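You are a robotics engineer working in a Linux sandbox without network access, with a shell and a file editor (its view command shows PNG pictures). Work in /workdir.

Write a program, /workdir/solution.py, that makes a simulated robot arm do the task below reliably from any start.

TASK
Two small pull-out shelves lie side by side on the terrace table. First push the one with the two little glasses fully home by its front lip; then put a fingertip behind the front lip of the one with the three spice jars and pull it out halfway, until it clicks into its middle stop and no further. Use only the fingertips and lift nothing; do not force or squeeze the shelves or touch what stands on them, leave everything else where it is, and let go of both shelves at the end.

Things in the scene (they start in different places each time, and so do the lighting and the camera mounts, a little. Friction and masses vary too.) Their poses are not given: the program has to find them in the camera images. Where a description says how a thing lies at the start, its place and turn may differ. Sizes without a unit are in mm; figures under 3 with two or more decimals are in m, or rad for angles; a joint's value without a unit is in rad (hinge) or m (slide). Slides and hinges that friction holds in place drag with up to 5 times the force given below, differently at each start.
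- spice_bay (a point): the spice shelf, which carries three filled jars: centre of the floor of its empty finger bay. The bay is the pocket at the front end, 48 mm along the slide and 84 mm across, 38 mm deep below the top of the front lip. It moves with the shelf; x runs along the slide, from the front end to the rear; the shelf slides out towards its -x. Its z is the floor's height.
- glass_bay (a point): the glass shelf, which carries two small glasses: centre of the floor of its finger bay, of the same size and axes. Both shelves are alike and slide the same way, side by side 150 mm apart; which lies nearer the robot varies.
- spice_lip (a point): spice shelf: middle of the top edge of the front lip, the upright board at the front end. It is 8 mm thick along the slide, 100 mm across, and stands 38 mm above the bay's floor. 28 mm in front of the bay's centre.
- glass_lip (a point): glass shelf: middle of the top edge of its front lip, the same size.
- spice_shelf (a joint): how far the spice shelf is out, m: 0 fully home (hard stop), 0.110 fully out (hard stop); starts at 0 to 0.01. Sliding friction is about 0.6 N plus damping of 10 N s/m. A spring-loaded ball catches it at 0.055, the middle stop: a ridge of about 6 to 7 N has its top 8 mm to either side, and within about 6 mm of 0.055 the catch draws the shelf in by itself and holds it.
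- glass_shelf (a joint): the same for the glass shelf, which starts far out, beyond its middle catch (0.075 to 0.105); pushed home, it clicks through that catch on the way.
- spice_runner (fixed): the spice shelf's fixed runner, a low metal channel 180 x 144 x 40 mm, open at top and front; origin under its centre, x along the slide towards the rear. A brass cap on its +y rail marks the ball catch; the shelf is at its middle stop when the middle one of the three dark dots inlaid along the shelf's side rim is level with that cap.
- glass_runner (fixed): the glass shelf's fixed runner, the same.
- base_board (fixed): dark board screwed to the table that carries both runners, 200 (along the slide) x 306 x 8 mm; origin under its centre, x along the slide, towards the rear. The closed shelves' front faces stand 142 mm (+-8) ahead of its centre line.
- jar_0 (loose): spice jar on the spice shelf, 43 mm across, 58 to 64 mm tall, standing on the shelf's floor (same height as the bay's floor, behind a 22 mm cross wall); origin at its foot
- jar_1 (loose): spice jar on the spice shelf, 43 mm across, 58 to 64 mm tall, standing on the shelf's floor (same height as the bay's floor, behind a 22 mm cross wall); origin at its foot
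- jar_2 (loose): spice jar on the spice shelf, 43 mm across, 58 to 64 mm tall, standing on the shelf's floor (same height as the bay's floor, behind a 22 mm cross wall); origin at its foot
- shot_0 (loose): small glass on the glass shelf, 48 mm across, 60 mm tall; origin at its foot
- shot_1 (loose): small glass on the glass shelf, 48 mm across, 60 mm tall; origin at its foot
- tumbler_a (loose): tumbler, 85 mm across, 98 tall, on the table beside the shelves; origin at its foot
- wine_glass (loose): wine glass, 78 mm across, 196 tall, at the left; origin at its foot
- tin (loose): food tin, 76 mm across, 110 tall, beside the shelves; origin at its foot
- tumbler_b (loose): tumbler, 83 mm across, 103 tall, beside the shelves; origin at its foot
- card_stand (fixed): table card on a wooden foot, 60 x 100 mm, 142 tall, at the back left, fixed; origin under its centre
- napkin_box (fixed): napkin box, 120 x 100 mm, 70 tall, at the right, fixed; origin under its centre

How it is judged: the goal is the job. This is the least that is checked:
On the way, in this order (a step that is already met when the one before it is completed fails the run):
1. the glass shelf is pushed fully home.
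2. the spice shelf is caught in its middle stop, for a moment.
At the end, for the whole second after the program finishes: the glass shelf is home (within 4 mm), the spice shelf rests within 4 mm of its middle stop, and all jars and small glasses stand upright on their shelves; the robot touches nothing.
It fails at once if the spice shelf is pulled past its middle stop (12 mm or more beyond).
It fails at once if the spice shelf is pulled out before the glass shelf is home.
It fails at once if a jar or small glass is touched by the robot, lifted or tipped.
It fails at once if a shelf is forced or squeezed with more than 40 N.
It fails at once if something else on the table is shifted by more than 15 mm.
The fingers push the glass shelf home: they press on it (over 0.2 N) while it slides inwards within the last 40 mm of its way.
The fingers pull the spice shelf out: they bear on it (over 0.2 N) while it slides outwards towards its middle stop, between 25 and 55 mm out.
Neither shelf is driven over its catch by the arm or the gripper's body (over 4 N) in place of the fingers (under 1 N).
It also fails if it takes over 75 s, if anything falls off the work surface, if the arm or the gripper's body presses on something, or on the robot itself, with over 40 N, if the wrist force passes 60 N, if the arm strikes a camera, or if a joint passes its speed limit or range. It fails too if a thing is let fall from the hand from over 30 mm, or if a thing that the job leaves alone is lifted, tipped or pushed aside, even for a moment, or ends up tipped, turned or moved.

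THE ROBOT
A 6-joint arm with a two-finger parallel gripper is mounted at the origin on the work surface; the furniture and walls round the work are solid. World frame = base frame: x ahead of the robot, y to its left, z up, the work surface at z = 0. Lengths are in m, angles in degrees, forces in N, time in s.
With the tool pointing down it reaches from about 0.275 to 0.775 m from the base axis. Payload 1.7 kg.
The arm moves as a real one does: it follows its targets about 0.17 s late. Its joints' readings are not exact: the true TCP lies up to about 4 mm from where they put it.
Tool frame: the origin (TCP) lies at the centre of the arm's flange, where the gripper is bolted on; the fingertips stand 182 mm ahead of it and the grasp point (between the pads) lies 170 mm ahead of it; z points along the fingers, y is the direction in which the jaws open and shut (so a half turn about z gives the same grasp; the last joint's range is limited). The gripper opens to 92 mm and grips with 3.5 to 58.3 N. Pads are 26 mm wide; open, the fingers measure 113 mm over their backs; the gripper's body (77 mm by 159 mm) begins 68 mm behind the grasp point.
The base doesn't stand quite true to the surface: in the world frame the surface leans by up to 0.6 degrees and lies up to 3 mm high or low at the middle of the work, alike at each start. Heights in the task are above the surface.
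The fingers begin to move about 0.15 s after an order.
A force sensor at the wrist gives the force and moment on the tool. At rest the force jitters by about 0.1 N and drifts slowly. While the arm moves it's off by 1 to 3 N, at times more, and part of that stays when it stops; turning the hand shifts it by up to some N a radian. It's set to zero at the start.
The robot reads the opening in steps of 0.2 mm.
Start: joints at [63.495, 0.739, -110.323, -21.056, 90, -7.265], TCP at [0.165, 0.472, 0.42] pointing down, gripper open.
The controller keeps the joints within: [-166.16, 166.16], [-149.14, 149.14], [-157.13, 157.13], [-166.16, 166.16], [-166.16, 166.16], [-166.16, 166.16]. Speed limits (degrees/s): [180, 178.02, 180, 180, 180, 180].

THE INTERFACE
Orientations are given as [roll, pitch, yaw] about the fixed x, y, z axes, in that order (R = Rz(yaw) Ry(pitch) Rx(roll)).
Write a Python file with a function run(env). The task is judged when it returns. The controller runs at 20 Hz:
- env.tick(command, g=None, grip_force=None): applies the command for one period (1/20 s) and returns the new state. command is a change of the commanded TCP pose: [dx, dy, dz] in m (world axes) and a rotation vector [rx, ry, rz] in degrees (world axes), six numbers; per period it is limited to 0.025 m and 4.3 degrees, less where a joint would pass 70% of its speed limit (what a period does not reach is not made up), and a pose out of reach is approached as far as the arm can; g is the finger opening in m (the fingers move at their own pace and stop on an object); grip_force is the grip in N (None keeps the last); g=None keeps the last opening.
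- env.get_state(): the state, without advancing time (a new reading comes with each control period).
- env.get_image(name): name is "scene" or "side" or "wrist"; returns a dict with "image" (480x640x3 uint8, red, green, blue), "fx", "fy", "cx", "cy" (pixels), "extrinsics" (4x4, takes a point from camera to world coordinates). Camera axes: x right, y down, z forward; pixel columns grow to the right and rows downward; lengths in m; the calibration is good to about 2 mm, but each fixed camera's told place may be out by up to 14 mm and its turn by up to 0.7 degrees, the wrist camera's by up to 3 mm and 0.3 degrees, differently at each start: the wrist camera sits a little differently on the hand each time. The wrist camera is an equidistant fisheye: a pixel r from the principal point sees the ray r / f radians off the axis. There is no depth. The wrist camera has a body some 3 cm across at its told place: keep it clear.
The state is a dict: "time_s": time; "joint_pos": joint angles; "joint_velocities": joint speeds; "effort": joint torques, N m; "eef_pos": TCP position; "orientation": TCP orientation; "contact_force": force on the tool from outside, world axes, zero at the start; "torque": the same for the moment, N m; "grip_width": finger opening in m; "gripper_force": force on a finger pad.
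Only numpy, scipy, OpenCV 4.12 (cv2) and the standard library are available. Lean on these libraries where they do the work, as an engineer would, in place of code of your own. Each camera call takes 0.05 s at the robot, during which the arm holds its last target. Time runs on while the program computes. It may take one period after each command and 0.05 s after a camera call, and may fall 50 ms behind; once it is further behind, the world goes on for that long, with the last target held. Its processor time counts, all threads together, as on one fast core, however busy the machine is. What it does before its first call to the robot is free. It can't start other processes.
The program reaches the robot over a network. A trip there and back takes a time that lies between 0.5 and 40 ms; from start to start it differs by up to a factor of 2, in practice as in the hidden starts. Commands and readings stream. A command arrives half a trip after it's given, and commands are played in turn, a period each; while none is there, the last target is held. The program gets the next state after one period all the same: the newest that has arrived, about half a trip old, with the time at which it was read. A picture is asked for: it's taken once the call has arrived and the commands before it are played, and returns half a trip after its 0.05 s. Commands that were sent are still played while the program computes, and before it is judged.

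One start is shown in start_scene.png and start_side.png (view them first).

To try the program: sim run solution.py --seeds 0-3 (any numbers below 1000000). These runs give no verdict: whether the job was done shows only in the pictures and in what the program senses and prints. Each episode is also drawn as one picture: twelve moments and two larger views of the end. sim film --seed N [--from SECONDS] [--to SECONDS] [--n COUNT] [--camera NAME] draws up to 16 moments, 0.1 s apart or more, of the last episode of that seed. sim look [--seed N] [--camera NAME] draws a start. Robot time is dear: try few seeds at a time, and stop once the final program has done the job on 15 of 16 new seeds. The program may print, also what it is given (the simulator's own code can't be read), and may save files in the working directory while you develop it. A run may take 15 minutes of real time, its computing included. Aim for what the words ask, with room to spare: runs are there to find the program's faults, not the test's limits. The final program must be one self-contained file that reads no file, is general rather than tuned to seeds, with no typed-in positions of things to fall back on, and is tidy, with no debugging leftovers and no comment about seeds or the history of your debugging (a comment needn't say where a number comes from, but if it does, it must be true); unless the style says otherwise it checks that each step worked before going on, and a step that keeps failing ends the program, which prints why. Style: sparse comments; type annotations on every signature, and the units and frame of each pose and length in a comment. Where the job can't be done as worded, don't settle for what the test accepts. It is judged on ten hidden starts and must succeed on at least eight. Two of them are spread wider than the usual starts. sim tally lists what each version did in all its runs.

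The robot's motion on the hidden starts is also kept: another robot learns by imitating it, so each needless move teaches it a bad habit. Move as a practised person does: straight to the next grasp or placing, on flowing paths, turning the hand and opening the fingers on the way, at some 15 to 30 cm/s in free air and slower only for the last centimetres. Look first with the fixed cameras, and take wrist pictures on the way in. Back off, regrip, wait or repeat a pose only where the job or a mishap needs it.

View /workdir/start_scene.png

View /workdir/start_side.png

```bash
cd /workdir; ls -la; sim --help; python3 -V; nproc
```

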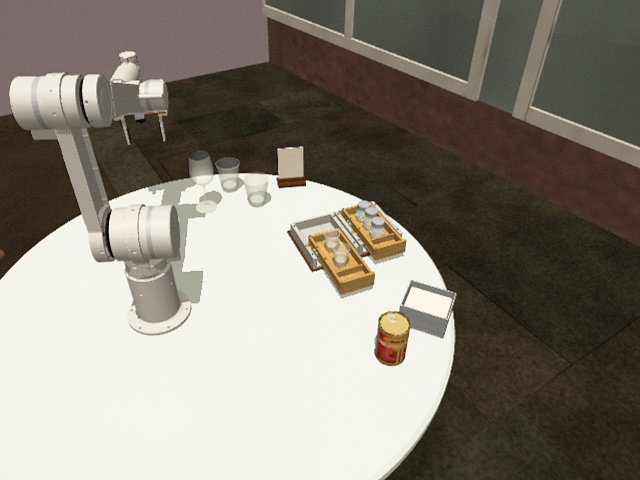

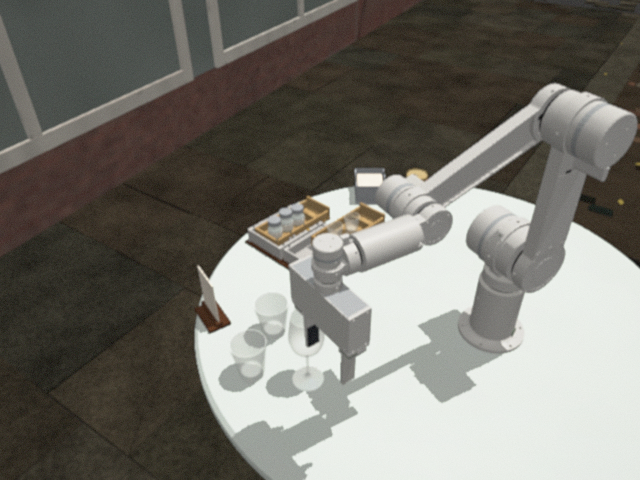

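```text
total 984
drwxr-xr-x  3 agent agent   4096 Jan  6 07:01 .
drwxr-xr-x 23 root  root    4096 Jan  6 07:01 ..
drwxr-xr-x  2 agent agent   4096 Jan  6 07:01 pics
-rw-r--r--  1 agent agent 477081 Jan  1  1970 start_scene.png
-rw-r--r--  1 agent agent 512699 Jan  1  1970 start_side.png
usage: sim [-h] {run,look,film,tally} ...

positional arguments:
  {run,look,film,tally}

options:
  -h, --help            show this help message and exit
Python 3.13.15
4
```

```bash
cd /workdir; for c in run look film tally; do sim $c --help; done; ls pics; python3 -c "import cv2,scipy,numpy;print(cv2.__version__,scipy.__version__,numpy.__version__)"; python3 -c "import matplotlib"
```

```text
usage: sim run [-h] [--seeds SEEDS] [--film] program

positional arguments:
  program

options:
  -h, --help     show this help message and exit
  --seeds SEEDS
  --film
usage: sim look [-h] [--seed SEED] [--camera CAMERA]

options:
  -h, --help       show this help message and exit
  --seed SEED
  --camera CAMERA
usage: sim film [-h] [--seed SEED] [--from START] [--to STOP] [--n N]
                [--camera CAMERA]

options:
  -h, --help       show this help message and exit
  --seed SEED
  --from START
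  --to STOP
  --n N
  --camera CAMERA
usage: sim tally [-h] [program]

positional arguments:
  program

options:
  -h, --help  show this help message and exit
4.12.0 1.16.1 2.3.5
Traceback (most recent call last):
  File "<string>", line 1, in <module>
    import matplotlib
ModuleNotFoundError: No module named 'matplotlib'
```

```bash
cd /workdir; mkdir -p data; cat > cap.py <<'E'
import pickle, time, numpy as np
def run(env):
    d={n:env.get_image(n) for n in ("scene","side","wrist")}
    d['state']=env.get_state()
    import os
    k=len([f for f in os.listdir('/workdir/data') if f.startswith('s_')])
    pickle.dump(d,open(f'/workdir/data/s_{k}.pkl','wb'))
    np.set_printoptions(precision=4,suppress=True)
    if k==0:
        print(d['state'])
    for n in ("scene","side","wrist"):
        if k<2: print(n,{a:b for a,b in d[n].items() if a!='image'})
E
time sim run cap.py --seeds 0-11; ls data pics
```

```text
seed 0: ran (1.57 s)
  peaks (forces smoothed over 0.04 s; joint_speed as a share of its limit): {'wrist_N': 0.01, 'joint_speed': 0.0}
seed 1: ran (1.53 s)
  peaks (forces smoothed over 0.04 s; joint_speed as a share of its limit): {'wrist_N': 0.01, 'joint_speed': 0.0}
  printed:
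    {'time_s': 0.225, 'joint_pos': array([  63.4952,    0.7621, -110.3527,  -21.0388,   90.0004,   -7.2656]), 'joint_velocities': array([0.0146, 0.0064, 0.0069, 0.0209, 0.005 , 0.0136]), 'effort': array([  0.0868, -13.3189,  13.1036,  -3.1696,  -0.0046,  -0.0007]), 'eef_pos': array([0.1647, 0.472 , 0.4196]), 'orientation': array([-179.99  ,    0.0753,   70.7608]), 'contact_force': array([-0.0276, -0.0551, -0.0889]), 'torque': array([-0.0024,  0.0011, -0.0048]), 'gripper_force': 0.0, 'grip_width': 0.092004}
    scene {'fx': 502.52024733444955, 'fy': 502.52024733444955, 'cx': 317.7447863738886, 'cy': 231.08710475375537, 'extrinsics': array([[ 0.8368, -0.3301,  0.4369, -0.1391],
           [-0.5475, -0.5129,  0.6612, -0.9432],
           [ 0.0058, -0.7924, -0.6099,  0.9464],
           [ 0.    ,  0.    ,  0.    ,  1.    ]])}
    side {'fx': 527.3722906540127, 'fy': 527.3722906540127, 'cx': 327.61032767016906, 'cy': 241.85773682162187, 'extrinsics': array([[-0.8604, -0.3044,  0.4087, -0.1678],
           [-0.5096,  0.5175, -0.6873,  1.0144],
           [-0.0023, -0.7997, -0.6004,  0.9662],
           [ 0.    ,  0.    ,  0.    ,  1.    ]])}
    wrist {'fx': 393.52335405814176, 'fy': 393.52335405814176, 'cx': 319.1348530980299, 'cy': 239.06343102335035, 'extrinsics': array([[ 0.944 , -0.318 , -0.0877,  0.206 ],
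           [-0.3299, -0.911 , -0.2476,  0.5363],
           [-0.0011,  0.2627, -0.9649,  0.4001],
           [ 0.    ,  0.    ,  0.    ,  1.    ]])}
seed 2: ran (1.57 s)
  peaks (forces smoothed over 0.04 s; joint_speed as a share of its limit): {'wrist_N': 0.01, 'joint_speed': 0.0}
  printed:
    scene {'fx': 502.52024733444955, 'fy': 502.52024733444955, 'cx': 317.7447863738886, 'cy': 231.08710475375537, 'extrinsics': array([[ 0.8405, -0.3266,  0.4323, -0.1659],
           [-0.5417, -0.5203,  0.6602, -0.9578],
           [ 0.0093, -0.789 , -0.6143,  0.9521],
           [ 0.    ,  0.    ,  0.    ,  1.    ]])}
    side {'fx': 527.3722906540127, 'fy': 527.3722906540127, 'cx': 327.61032767016906, 'cy': 241.85773682162187, 'extrinsics': array([[-0.8462, -0.3003,  0.4402, -0.1605],
           [-0.5322,  0.517 , -0.6704,  1.0143],
           [-0.0263, -0.8016, -0.5973,  0.9627],
           [ 0.    ,  0.    ,  0.    ,  1.    ]])}
    wrist {'fx': 393.52335405814176, 'fy': 393.52335405814176, 'cx': 319.1348530980299, 'cy': 239.06343102335035, 'extrinsics': array([[ 0.944 , -0.318 , -0.0877,  0.206 ],
           [-0.3299, -0.911 , -0.2476,  0.5363],
           [-0.0011,  0.2627, -0.9649,  0.4001],
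           [ 0.    ,  0.    ,  0.    ,  1.    ]])}
seed 3: ran (1.57 s)
  peaks (forces smoothed over 0.04 s; joint_speed as a share of its limit): {'wrist_N': 0.01, 'joint_speed': 0.0}
seed 4: ran (1.57 s)
  peaks (forces smoothed over 0.04 s; joint_speed as a share of its limit): {'wrist_N': 0.01, 'joint_speed': 0.0}
seed 5: ran (1.57 s)
  peaks (forces smoothed over 0.04 s; joint_speed as a share of its limit): {'wrist_N': 0.01, 'joint_speed': 0.0}
seed 6: ran (1.54 s)
  peaks (forces smoothed over 0.04 s; joint_speed as a share of its limit): {'wrist_N': 0.01, 'joint_speed': 0.0}
seed 7: ran (1.55 s)
  peaks (forces smoothed over 0.04 s; joint_speed as a share of its limit): {'wrist_N': 0.01, 'joint_speed': 0.0}
seed 8: ran (1.56 s)
  peaks (forces smoothed over 0.04 s; joint_speed as a share of its limit): {'wrist_N': 0.01, 'joint_speed': 0.0}
seed 9: ran (1.57 s)
  peaks (forces smoothed over 0.04 s; joint_speed as a share of its limit): {'wrist_N': 0.01, 'joint_speed': 0.0}
seed 10: ran (1.53 s)
  peaks (forces smoothed over 0.04 s; joint_speed as a share of its limit): {'wrist_N': 0.01, 'joint_speed': 0.0}
seed 11: ran (1.57 s)
  peaks (forces smoothed over 0.04 s; joint_speed as a share of its limit): {'wrist_N': 0.01, 'joint_speed': 0.0}
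12 run
data:
s_0.pkl
s_1.pkl
s_10.pkl
s_11.pkl
s_2.pkl
s_3.pkl
s_4.pkl
s_5.pkl
s_6.pkl
s_7.pkl
s_8.pkl
s_9.pkl

pics:

real	0m34.561s
user	0m0.048s
sys	0m0.004s
```

```bash
cd /workdir; cat > v.py <<'E'
import pickle,cv2,numpy as np
for cam,(x0,y0) in (('scene',(220,140)),('side',(200,130))):
    ims=[]
    for k in range(12):
        d=pickle.load(open(f'data/s_{k}.pkl','rb'))
        im=d[cam]['image'][y0:y0+220,x0:x0+270,::-1]
        im=cv2.resize(im,None,fx=1.8,fy=1.8,interpolation=cv2.INTER_CUBIC)
        cv2.putText(im,str(k),(5,25),0,1,(0,0,255),2)
        ims.append(im)
    cv2.imwrite(f'pics/m_{cam}.png',np.vstack([np.hstack(ims[i:i+4]) for i in (0,4,8)]))
cv2.imwrite('pics/w.png',d['wrist']['image'][...,::-1])
E
python3 v.py
```

View /workdir/pics/m_scene.png

View /workdir/pics/m_side.png

View /workdir/pics/w.png

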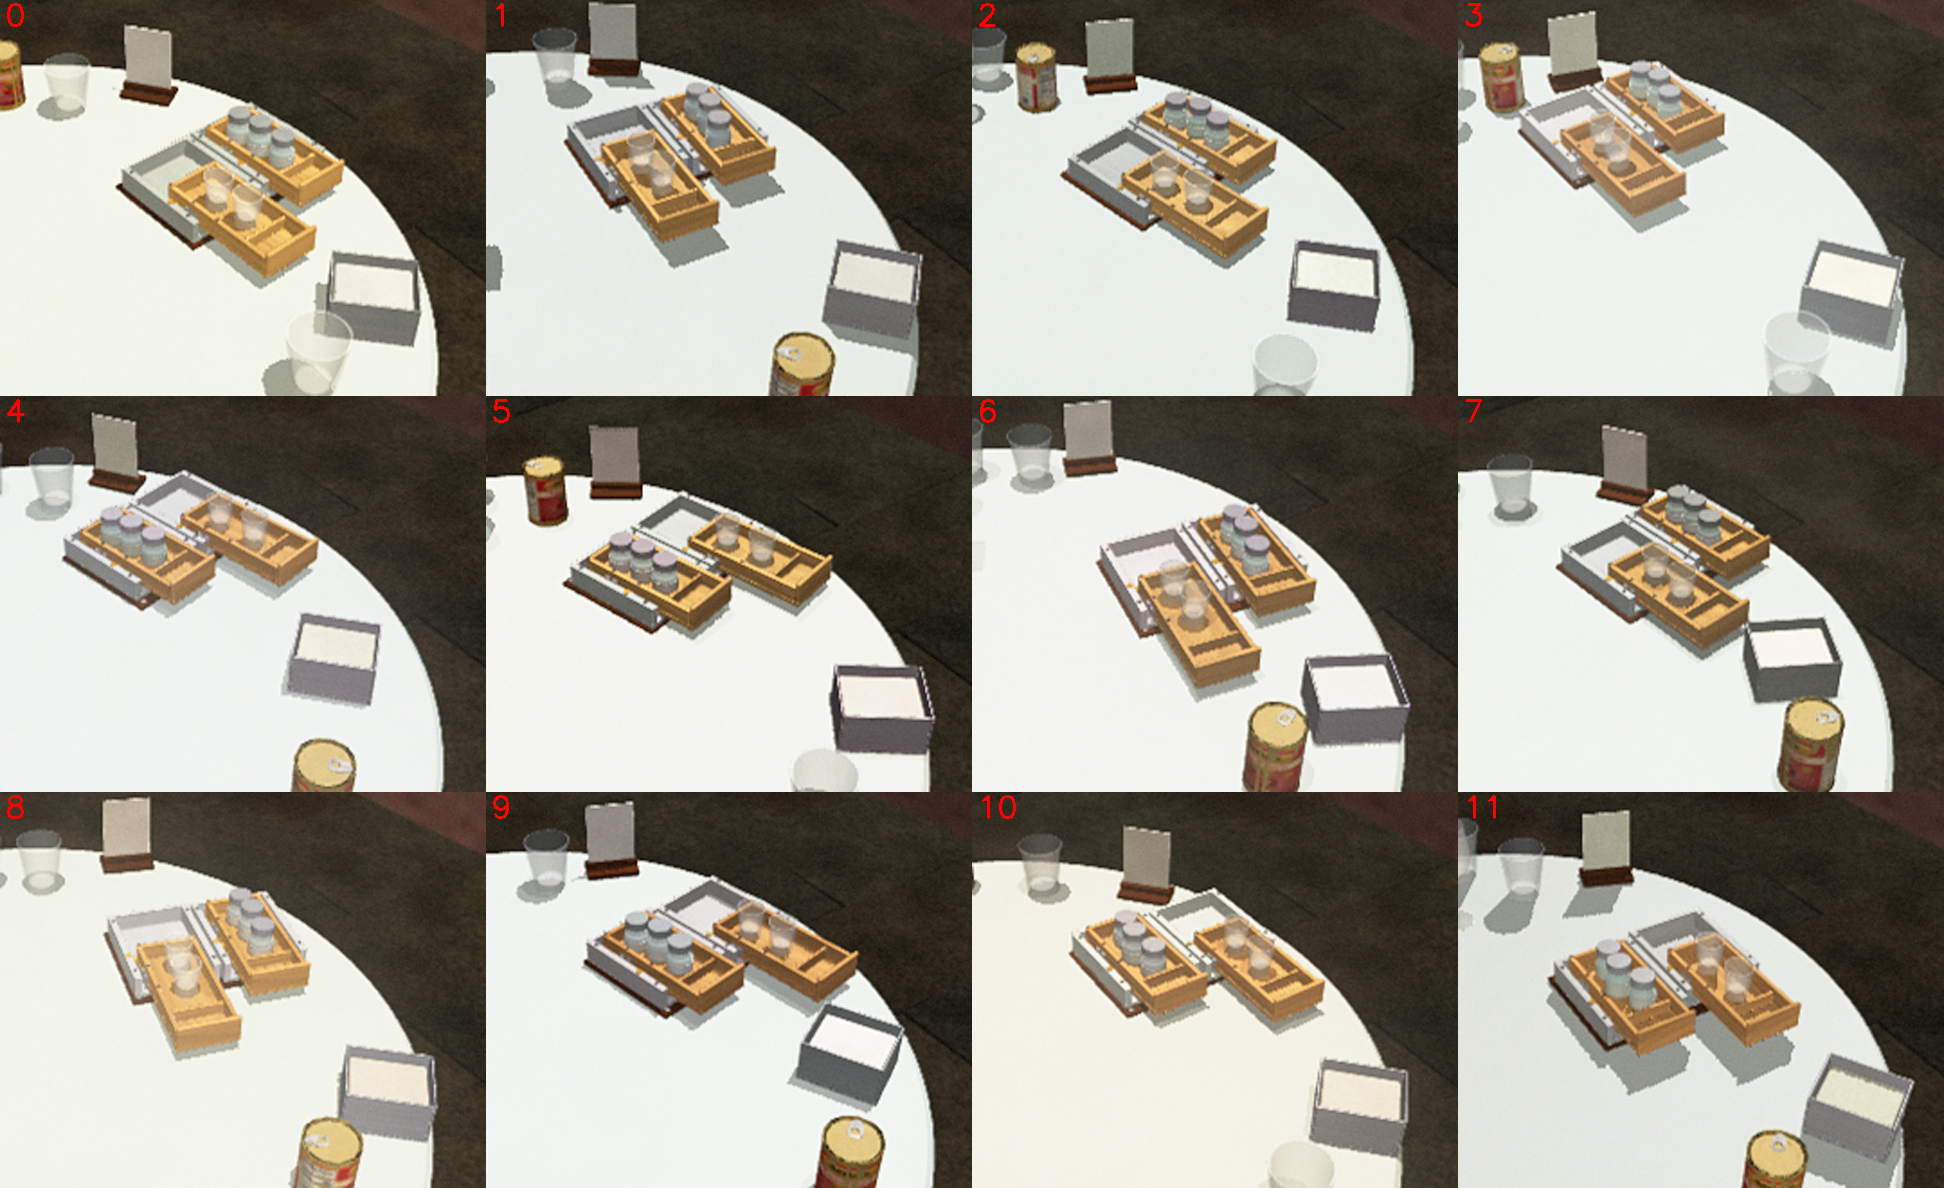

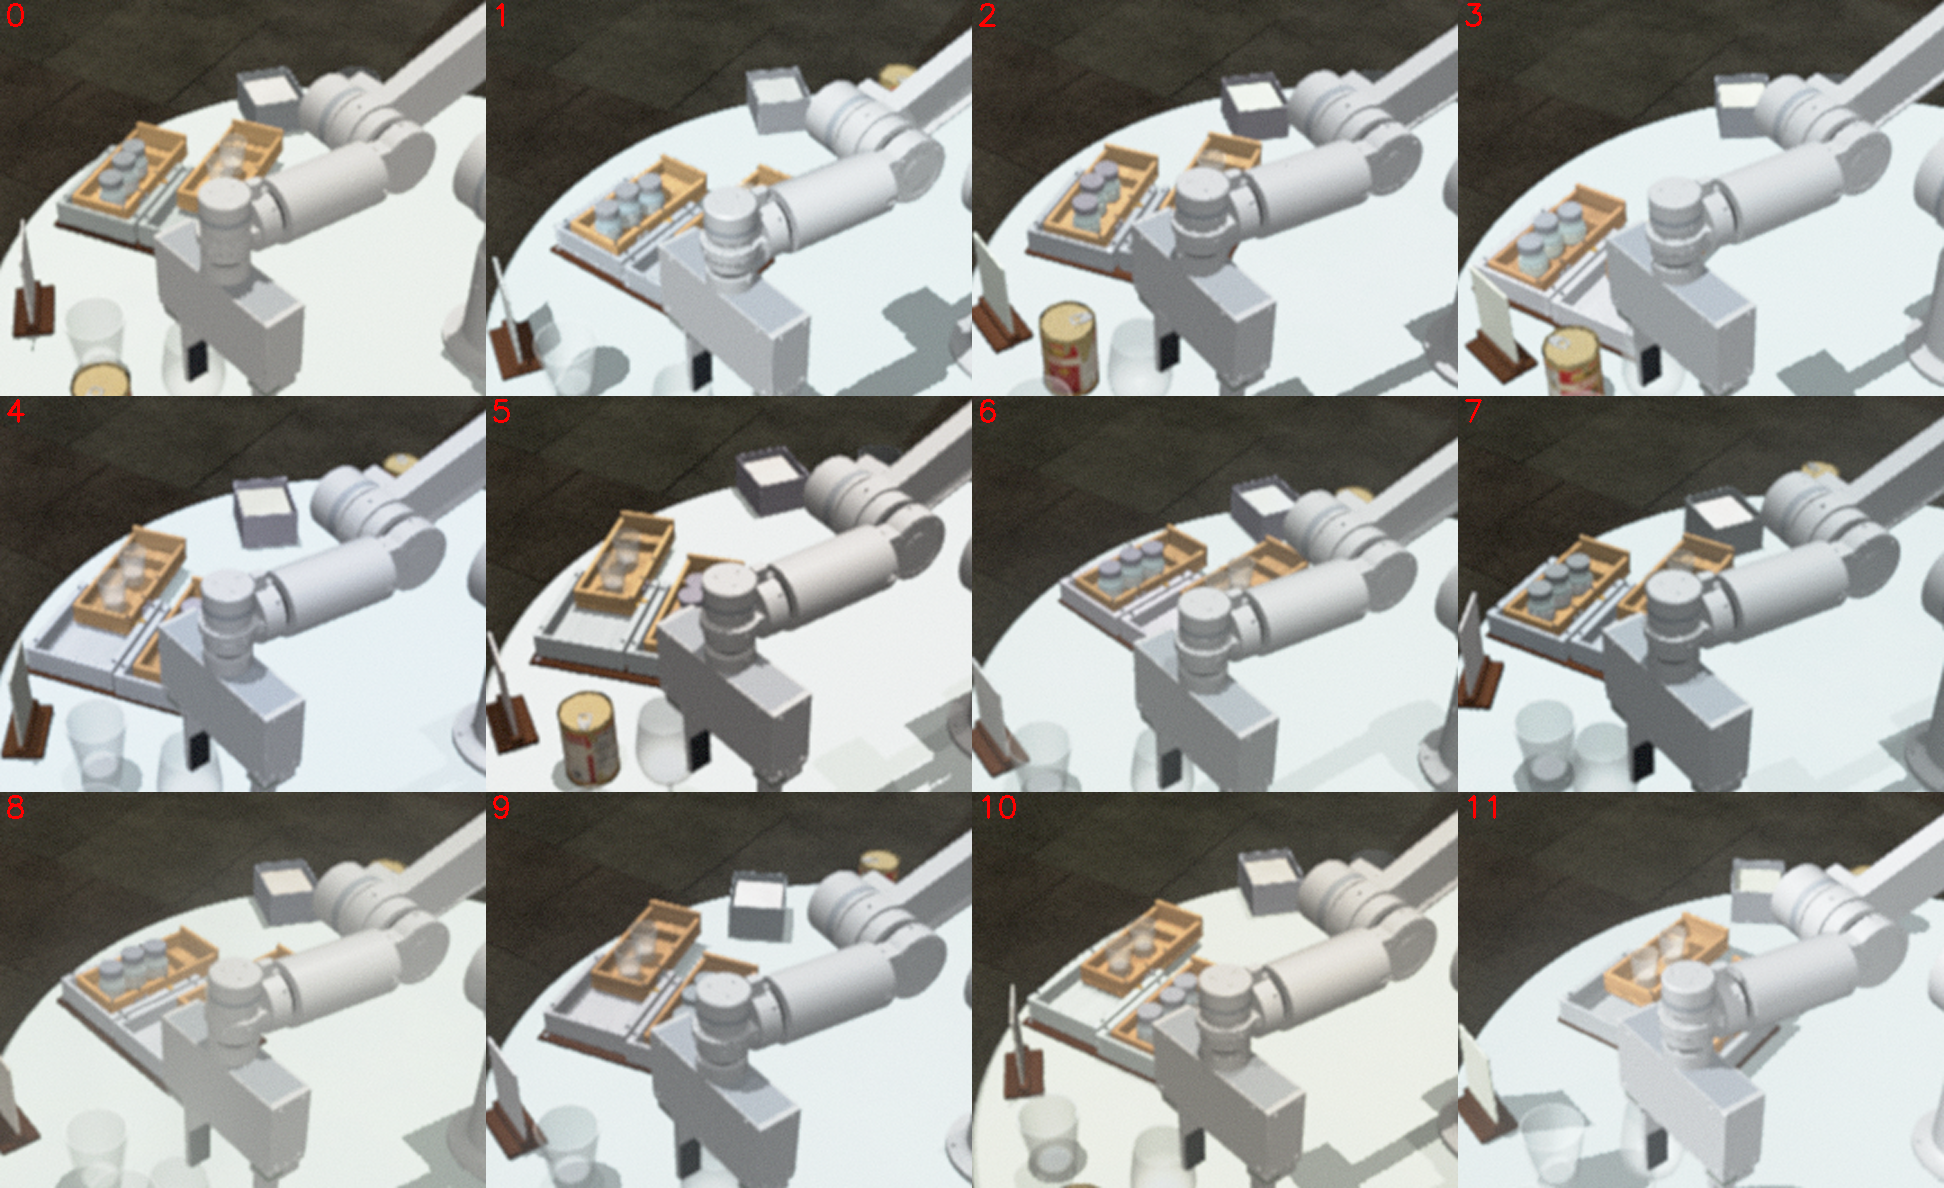

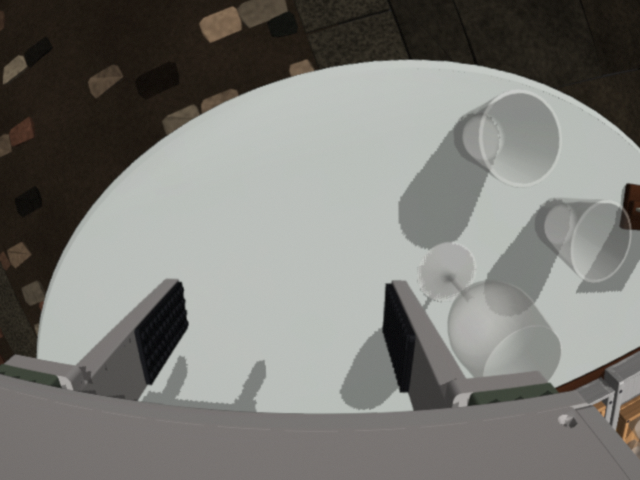

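```bash
cd /workdir; cat > cap2.py <<'E'
import pickle, numpy as np, cv2
from scipy.spatial.transform import Rotation as Rot
def run(env):
    sc=env.get_image('scene')
    im=sc['image'];hsv=cv2.cvtColor(im,cv2.COLOR_RGB2HSV)
    m=(hsv[...,0]>10)&(hsv[...,0]<24)&(hsv[...,1]>90)&(hsv[...,2]>110)
    v,u=np.nonzero(m);E=sc['extrinsics']
    d=np.c_[(u-sc['cx'])/sc['fx'],(v-sc['cy'])/sc['fy'],np.ones(len(u))]@E[:3,:3].T
    P=E[:3,3]+d*((0.06-E[2,3])/d[:,2])[:,None]
    c=np.median(P,0);print(c)
    s=env.get_state();p=s['eef_pos'].copy();yaw=s['orientation'][2]
    out=[sc];
    def go(q,y,T):
        nonlocal p,yaw
        n=int(T*20);f=np.linspace(0,1,n+1);f=f**3*(10-15*f+6*f*f)
        for a in np.diff(f):
            env.tick(list((q-p)*a)+[0,0,(y-yaw)*a],g=0.0)
        p=q;yaw=y
        for _ in range(8): s=env.tick([0]*6)
        w=env.get_image('wrist');w['state']=s;out.append(w)
    go(np.array([c[0],c[1]-0.03,0.42]),90,2.2)
    go(np.array([c[0]-0.075,c[1]-0.1,0.33]),90,1.)
    go(np.array([c[0]+0.075,c[1]-0.1,0.33]),90,1.)
    go(np.array([c[0],c[1]-0.2,0.33]),90,1.)
    out.append(env.get_image('side'));out.append(env.get_image('scene'))
    go(np.array([c[0]-0.05,c[1]-0.05,0.33]),0,1.5)
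    go(np.array([c[0]-0.16,c[1]-0.05,0.33]),0,1.)
    pickle.dump(out,open('/workdir/data/w0.pkl','wb'))
E
sim run cap2.py --seeds 0; python3 -c "
import pickle,cv2,numpy as np
o=pickle.load(open('data/w0.pkl','rb'))
I=[x['image'][...,::-1] for x in o]
cv2.imwrite('pics/w.png',np.vstack([np.hstack(I[i:i+3]) for i in (0,3,6)]))"
```

View /workdir/pics/w.png

```text
seed 0: ran (12.23 s)
  peaks (forces smoothed over 0.04 s; joint_speed as a share of its limit): {'wrist_N': 0.73, 'joint_speed': 0.57}
  printed:
    [0.46830742 0.03789253 0.06      ]
seed 0 drawn, picture: /workdir/pics/film_13_0.png
1 run
```

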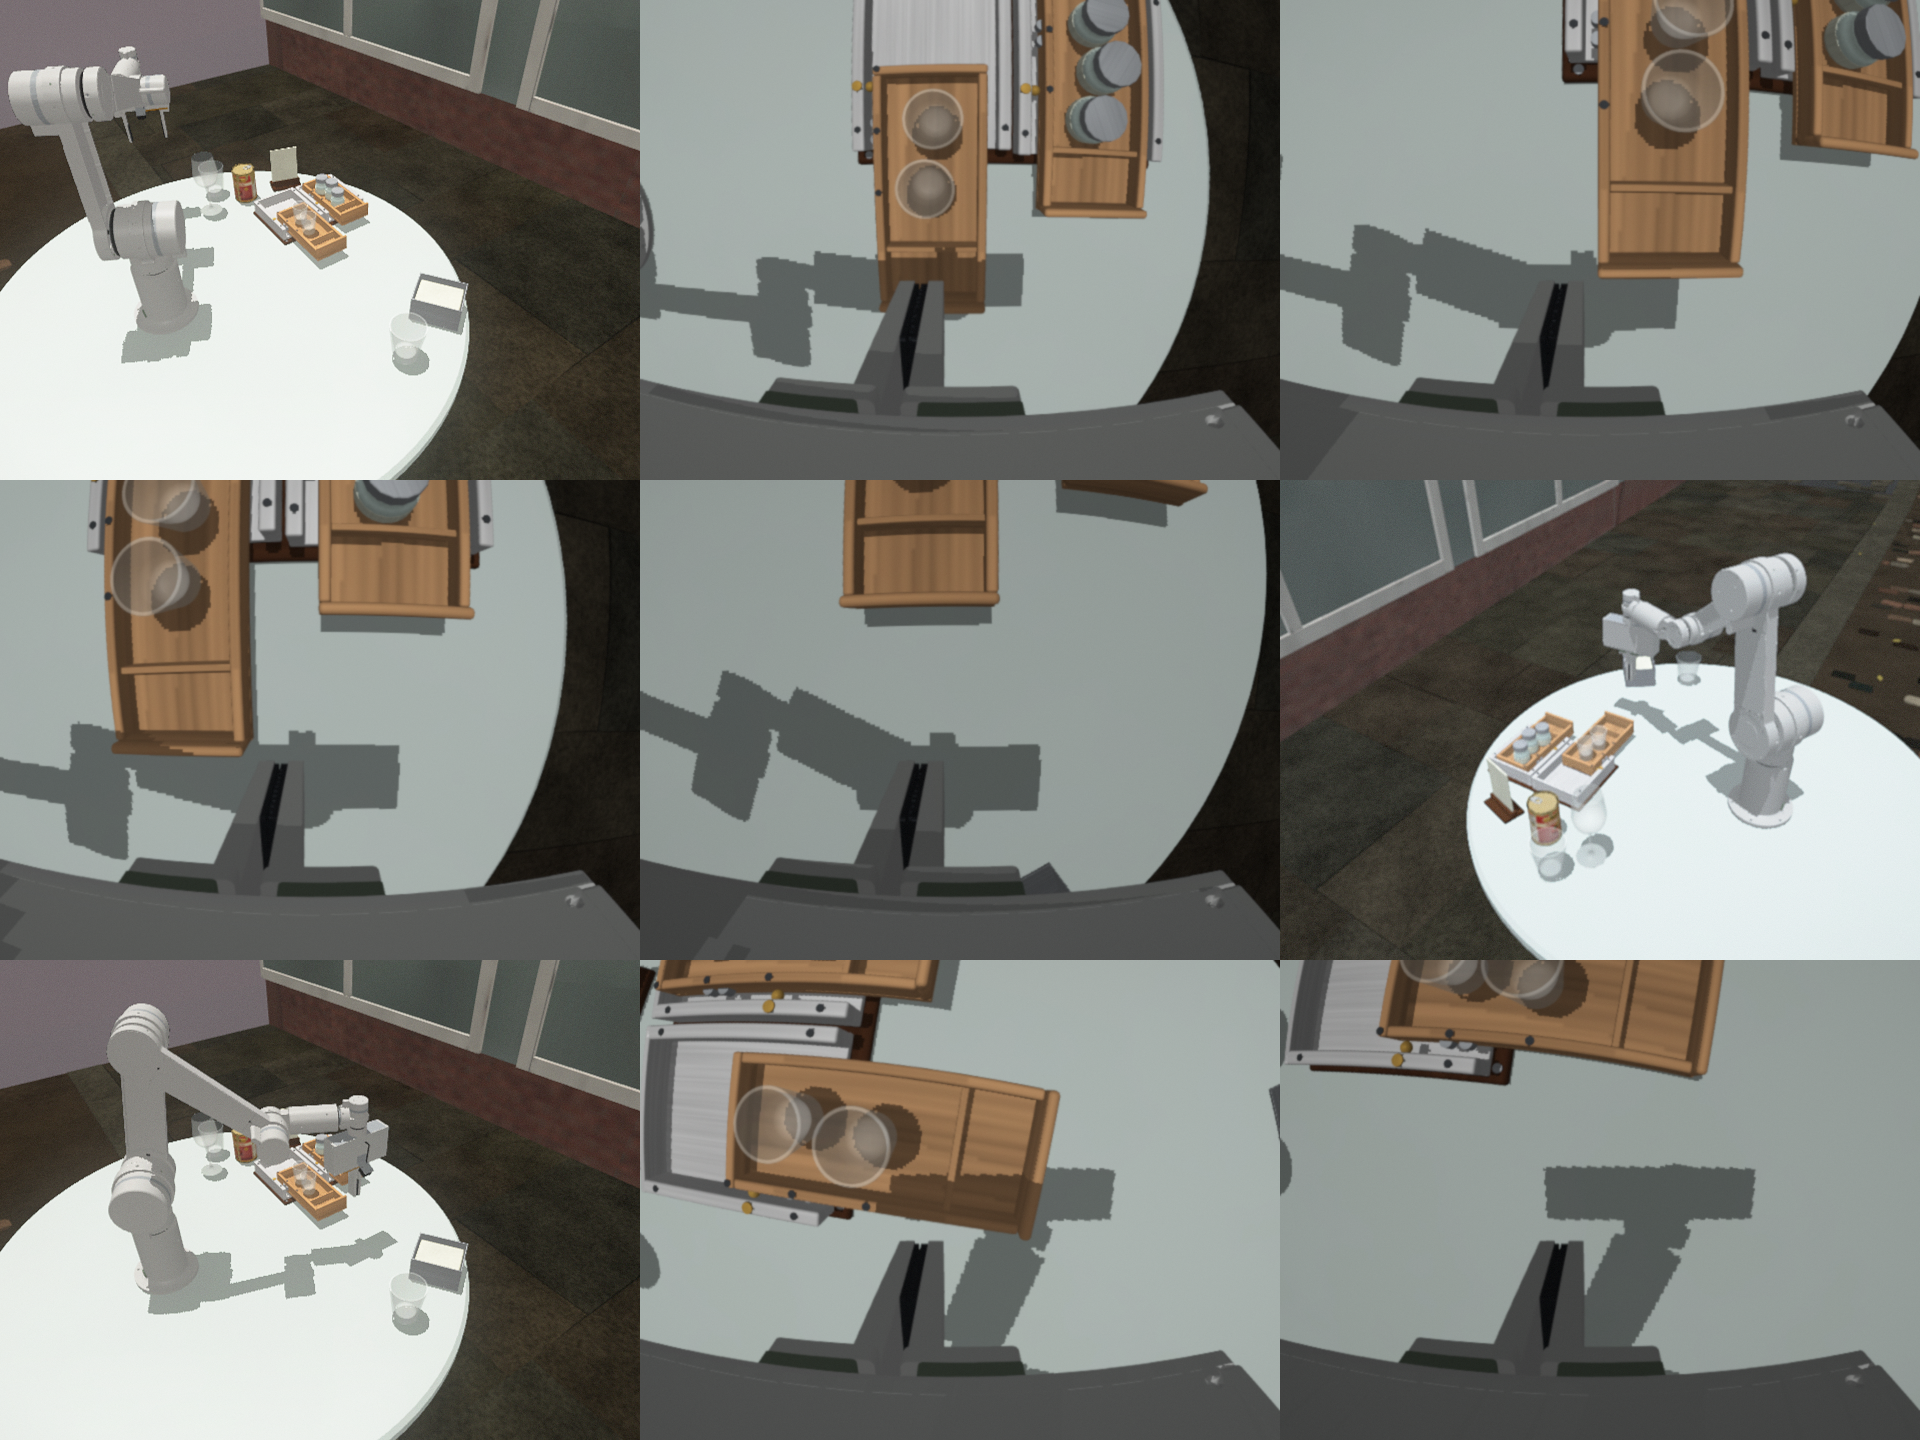

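```bash
cd /workdir; cat > ortho.py <<'E'
import pickle,cv2,numpy as np,sys
def proj(c,P,fish=True):
    E=c['extrinsics'];q=(P-E[:3,3])@E[:3,:3]
    if fish:
        r=np.hypot(q[...,0],q[...,1]);k=np.arctan2(r,q[...,2])/np.maximum(r,1e-9)
    else:k=1/q[...,2]
    return np.stack([c['cx']+c['fx']*k*q[...,0],c['cy']+c['fy']*k*q[...,1]],-1)
def ray(c,uv,fish=True):
    x=(uv[0]-c['cx'])/c['fx'];y=(uv[1]-c['cy'])/c['fy']
    if fish:
        t=np.hypot(x,y);d=np.array([x/t*np.sin(t),y/t*np.sin(t),np.cos(t)])
    else: d=np.array([x,y,1]);d/=np.linalg.norm(d)
    return c['extrinsics'][:3,3],c['extrinsics'][:3,:3]@d
def tri(rs):
    A=sum(np.eye(3)-np.outer(d,d) for o,d in rs);b=sum((np.eye(3)-np.outer(d,d))@o for o,d in rs)
    p=np.linalg.solve(A,b);return p,[round(1e3*np.linalg.norm(np.cross(p-o,d)),1) for o,d in rs]
if __name__=='__main__':
    o=pickle.load(open('data/w0.pkl','rb'))
    np.set_printoptions(precision=4,suppress=True)
    off={1:(640,0),2:(1280,0),3:(0,480),4:(640,480),7:(640,960),8:(1280,960)}
    def T(n,pts): print(n,*tri([ray(o[k],(u-off[k][0],v-off[k][1])) for k,(u,v) in pts.items()]))
    T('dot front',{1:(878,193),2:(1604,104),3:(107,596),7:(866,1207),8:(1529,1040)})
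    T('dot mid',{1:(876,130),2:(1604,21),3:(108,520),7:(792,1194),8:(1449,1033)})
    T('dot rear',{1:(876,68),7:(727,1183),8:(1380,1030)})
    T('cap',{1:(857,86),7:(747,1208),8:(1398,1059)})
    T('cap spice',{1:(1025,88),7:(768,1006)})
    T('screw',{1:(857,129),2:(1574,22),3:(92,524),7:(793,1216),8:(1447,1063)})
    T('lipL',{2:(1599,272),3:(112,748),4:(839,601),7:(1026,1239),8:(1702,1076)})
    T('lipR',{2:(1743,271),3:(246,749),4:(999,597),7:(1054,1091)})
    T('slipL',{1:(1041,213),2:(1793,141),3:(320,608)})
    T('slipR',{1:(1146,213),2:(1917,153),3:(474,612)})
    cv2.imwrite('pics/a.png',np.vstack([cv2.resize(o[3]['image'][:300,60:520,::-1],None,fx=3,fy=3,interpolation=cv2.INTER_CUBIC),cv2.resize(o[7]['image'][:300,:460,::-1],None,fx=3,fy=3,interpolation=cv2.INTER_CUBIC)]))
    cv2.imwrite('pics/b.png',np.vstack([cv2.resize(o[0]['image'][160:280,240:390,::-1],None,fx=8,fy=8,interpolation=cv2.INTER_CUBIC),cv2.resize(o[5]['image'][215:335,205:355,::-1],None,fx=8,fy=8,interpolation=cv2.INTER_CUBIC)]))
    for k in off: print(o[k]['state']['joint_pos'],o[k]['state']['contact_force'],o[k]['state']['grip_width'],o[k]['state']['eef_pos'])
E
python3 ortho.py
```

View /workdir/pics/a.png

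View /workdir/pics/b.png

```text
dot front [0.4134 0.0322 0.061 ] [np.float64(0.5), np.float64(1.0), np.float64(0.3), np.float64(1.1), np.float64(0.5)]
dot mid [0.4133 0.0876 0.0599] [np.float64(0.6), np.float64(1.2), np.float64(0.1), np.float64(1.0), np.float64(0.3)]
dot rear [0.413  0.143  0.0598] [np.float64(0.7), np.float64(0.9), np.float64(0.4)]
cap [0.3934 0.1291 0.0516] [np.float64(0.9), np.float64(1.0), np.float64(0.4)]
cap spice [0.5431 0.1255 0.0529] [np.float64(0.2), np.float64(0.2)]
screw [0.3936 0.0897 0.0508] [np.float64(0.4), np.float64(1.3), np.float64(0.2), np.float64(0.9), np.float64(0.6)]
lipL [ 0.4096 -0.0771  0.0666] [np.float64(1.8), np.float64(0.6), np.float64(0.8), np.float64(0.7), np.float64(2.0)]
lipR [ 0.5103 -0.0763  0.0662] [np.float64(1.1), np.float64(1.5), np.float64(0.4), np.float64(2.3)]
slipL [0.5614 0.0134 0.0346] [np.float64(4.9), np.float64(3.1), np.float64(3.1)]
slipR [0.6599 0.0171 0.069 ] [np.float64(0.8), np.float64(0.6), np.float64(0.2)]
[  -6.7469   -5.2507 -115.9767  -20.7354   90.001   -96.7791] [-1.3585  0.1838 -0.2205] 0.000492 [0.4679 0.0083 0.4206]
[ -18.0635   -8.8717 -138.0977  -39.2681   90.0004 -108.0913] [-1.5428  0.3082  0.0247] 0.000492 [ 0.3938 -0.0619  0.331 ]
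[ -13.2335   17.0174 -109.8769  -36.9909   90.0004 -103.1874] [-1.3747  0.0446  0.1122] 0.000492 [ 0.5426 -0.0626  0.3312]
[ -26.361     9.0636 -120.2215  -39.2624   89.99   -116.4012] [-1.5089  0.3417  0.127 ] 0.000492 [ 0.4687 -0.1617  0.3303]
[ -10.4605   -4.7207 -134.6605  -40.0069   89.9904  -19.6729] [ 3.1387 -2.6704  0.0286] 0.000492 [ 0.4184 -0.0129  0.3308]
[ -13.9843  -32.8291 -151.8385  -28.9199   89.9902  -23.2893] [ 3.0177 -2.8644  0.0594] 0.000492 [ 0.3087 -0.0117  0.3301]
```

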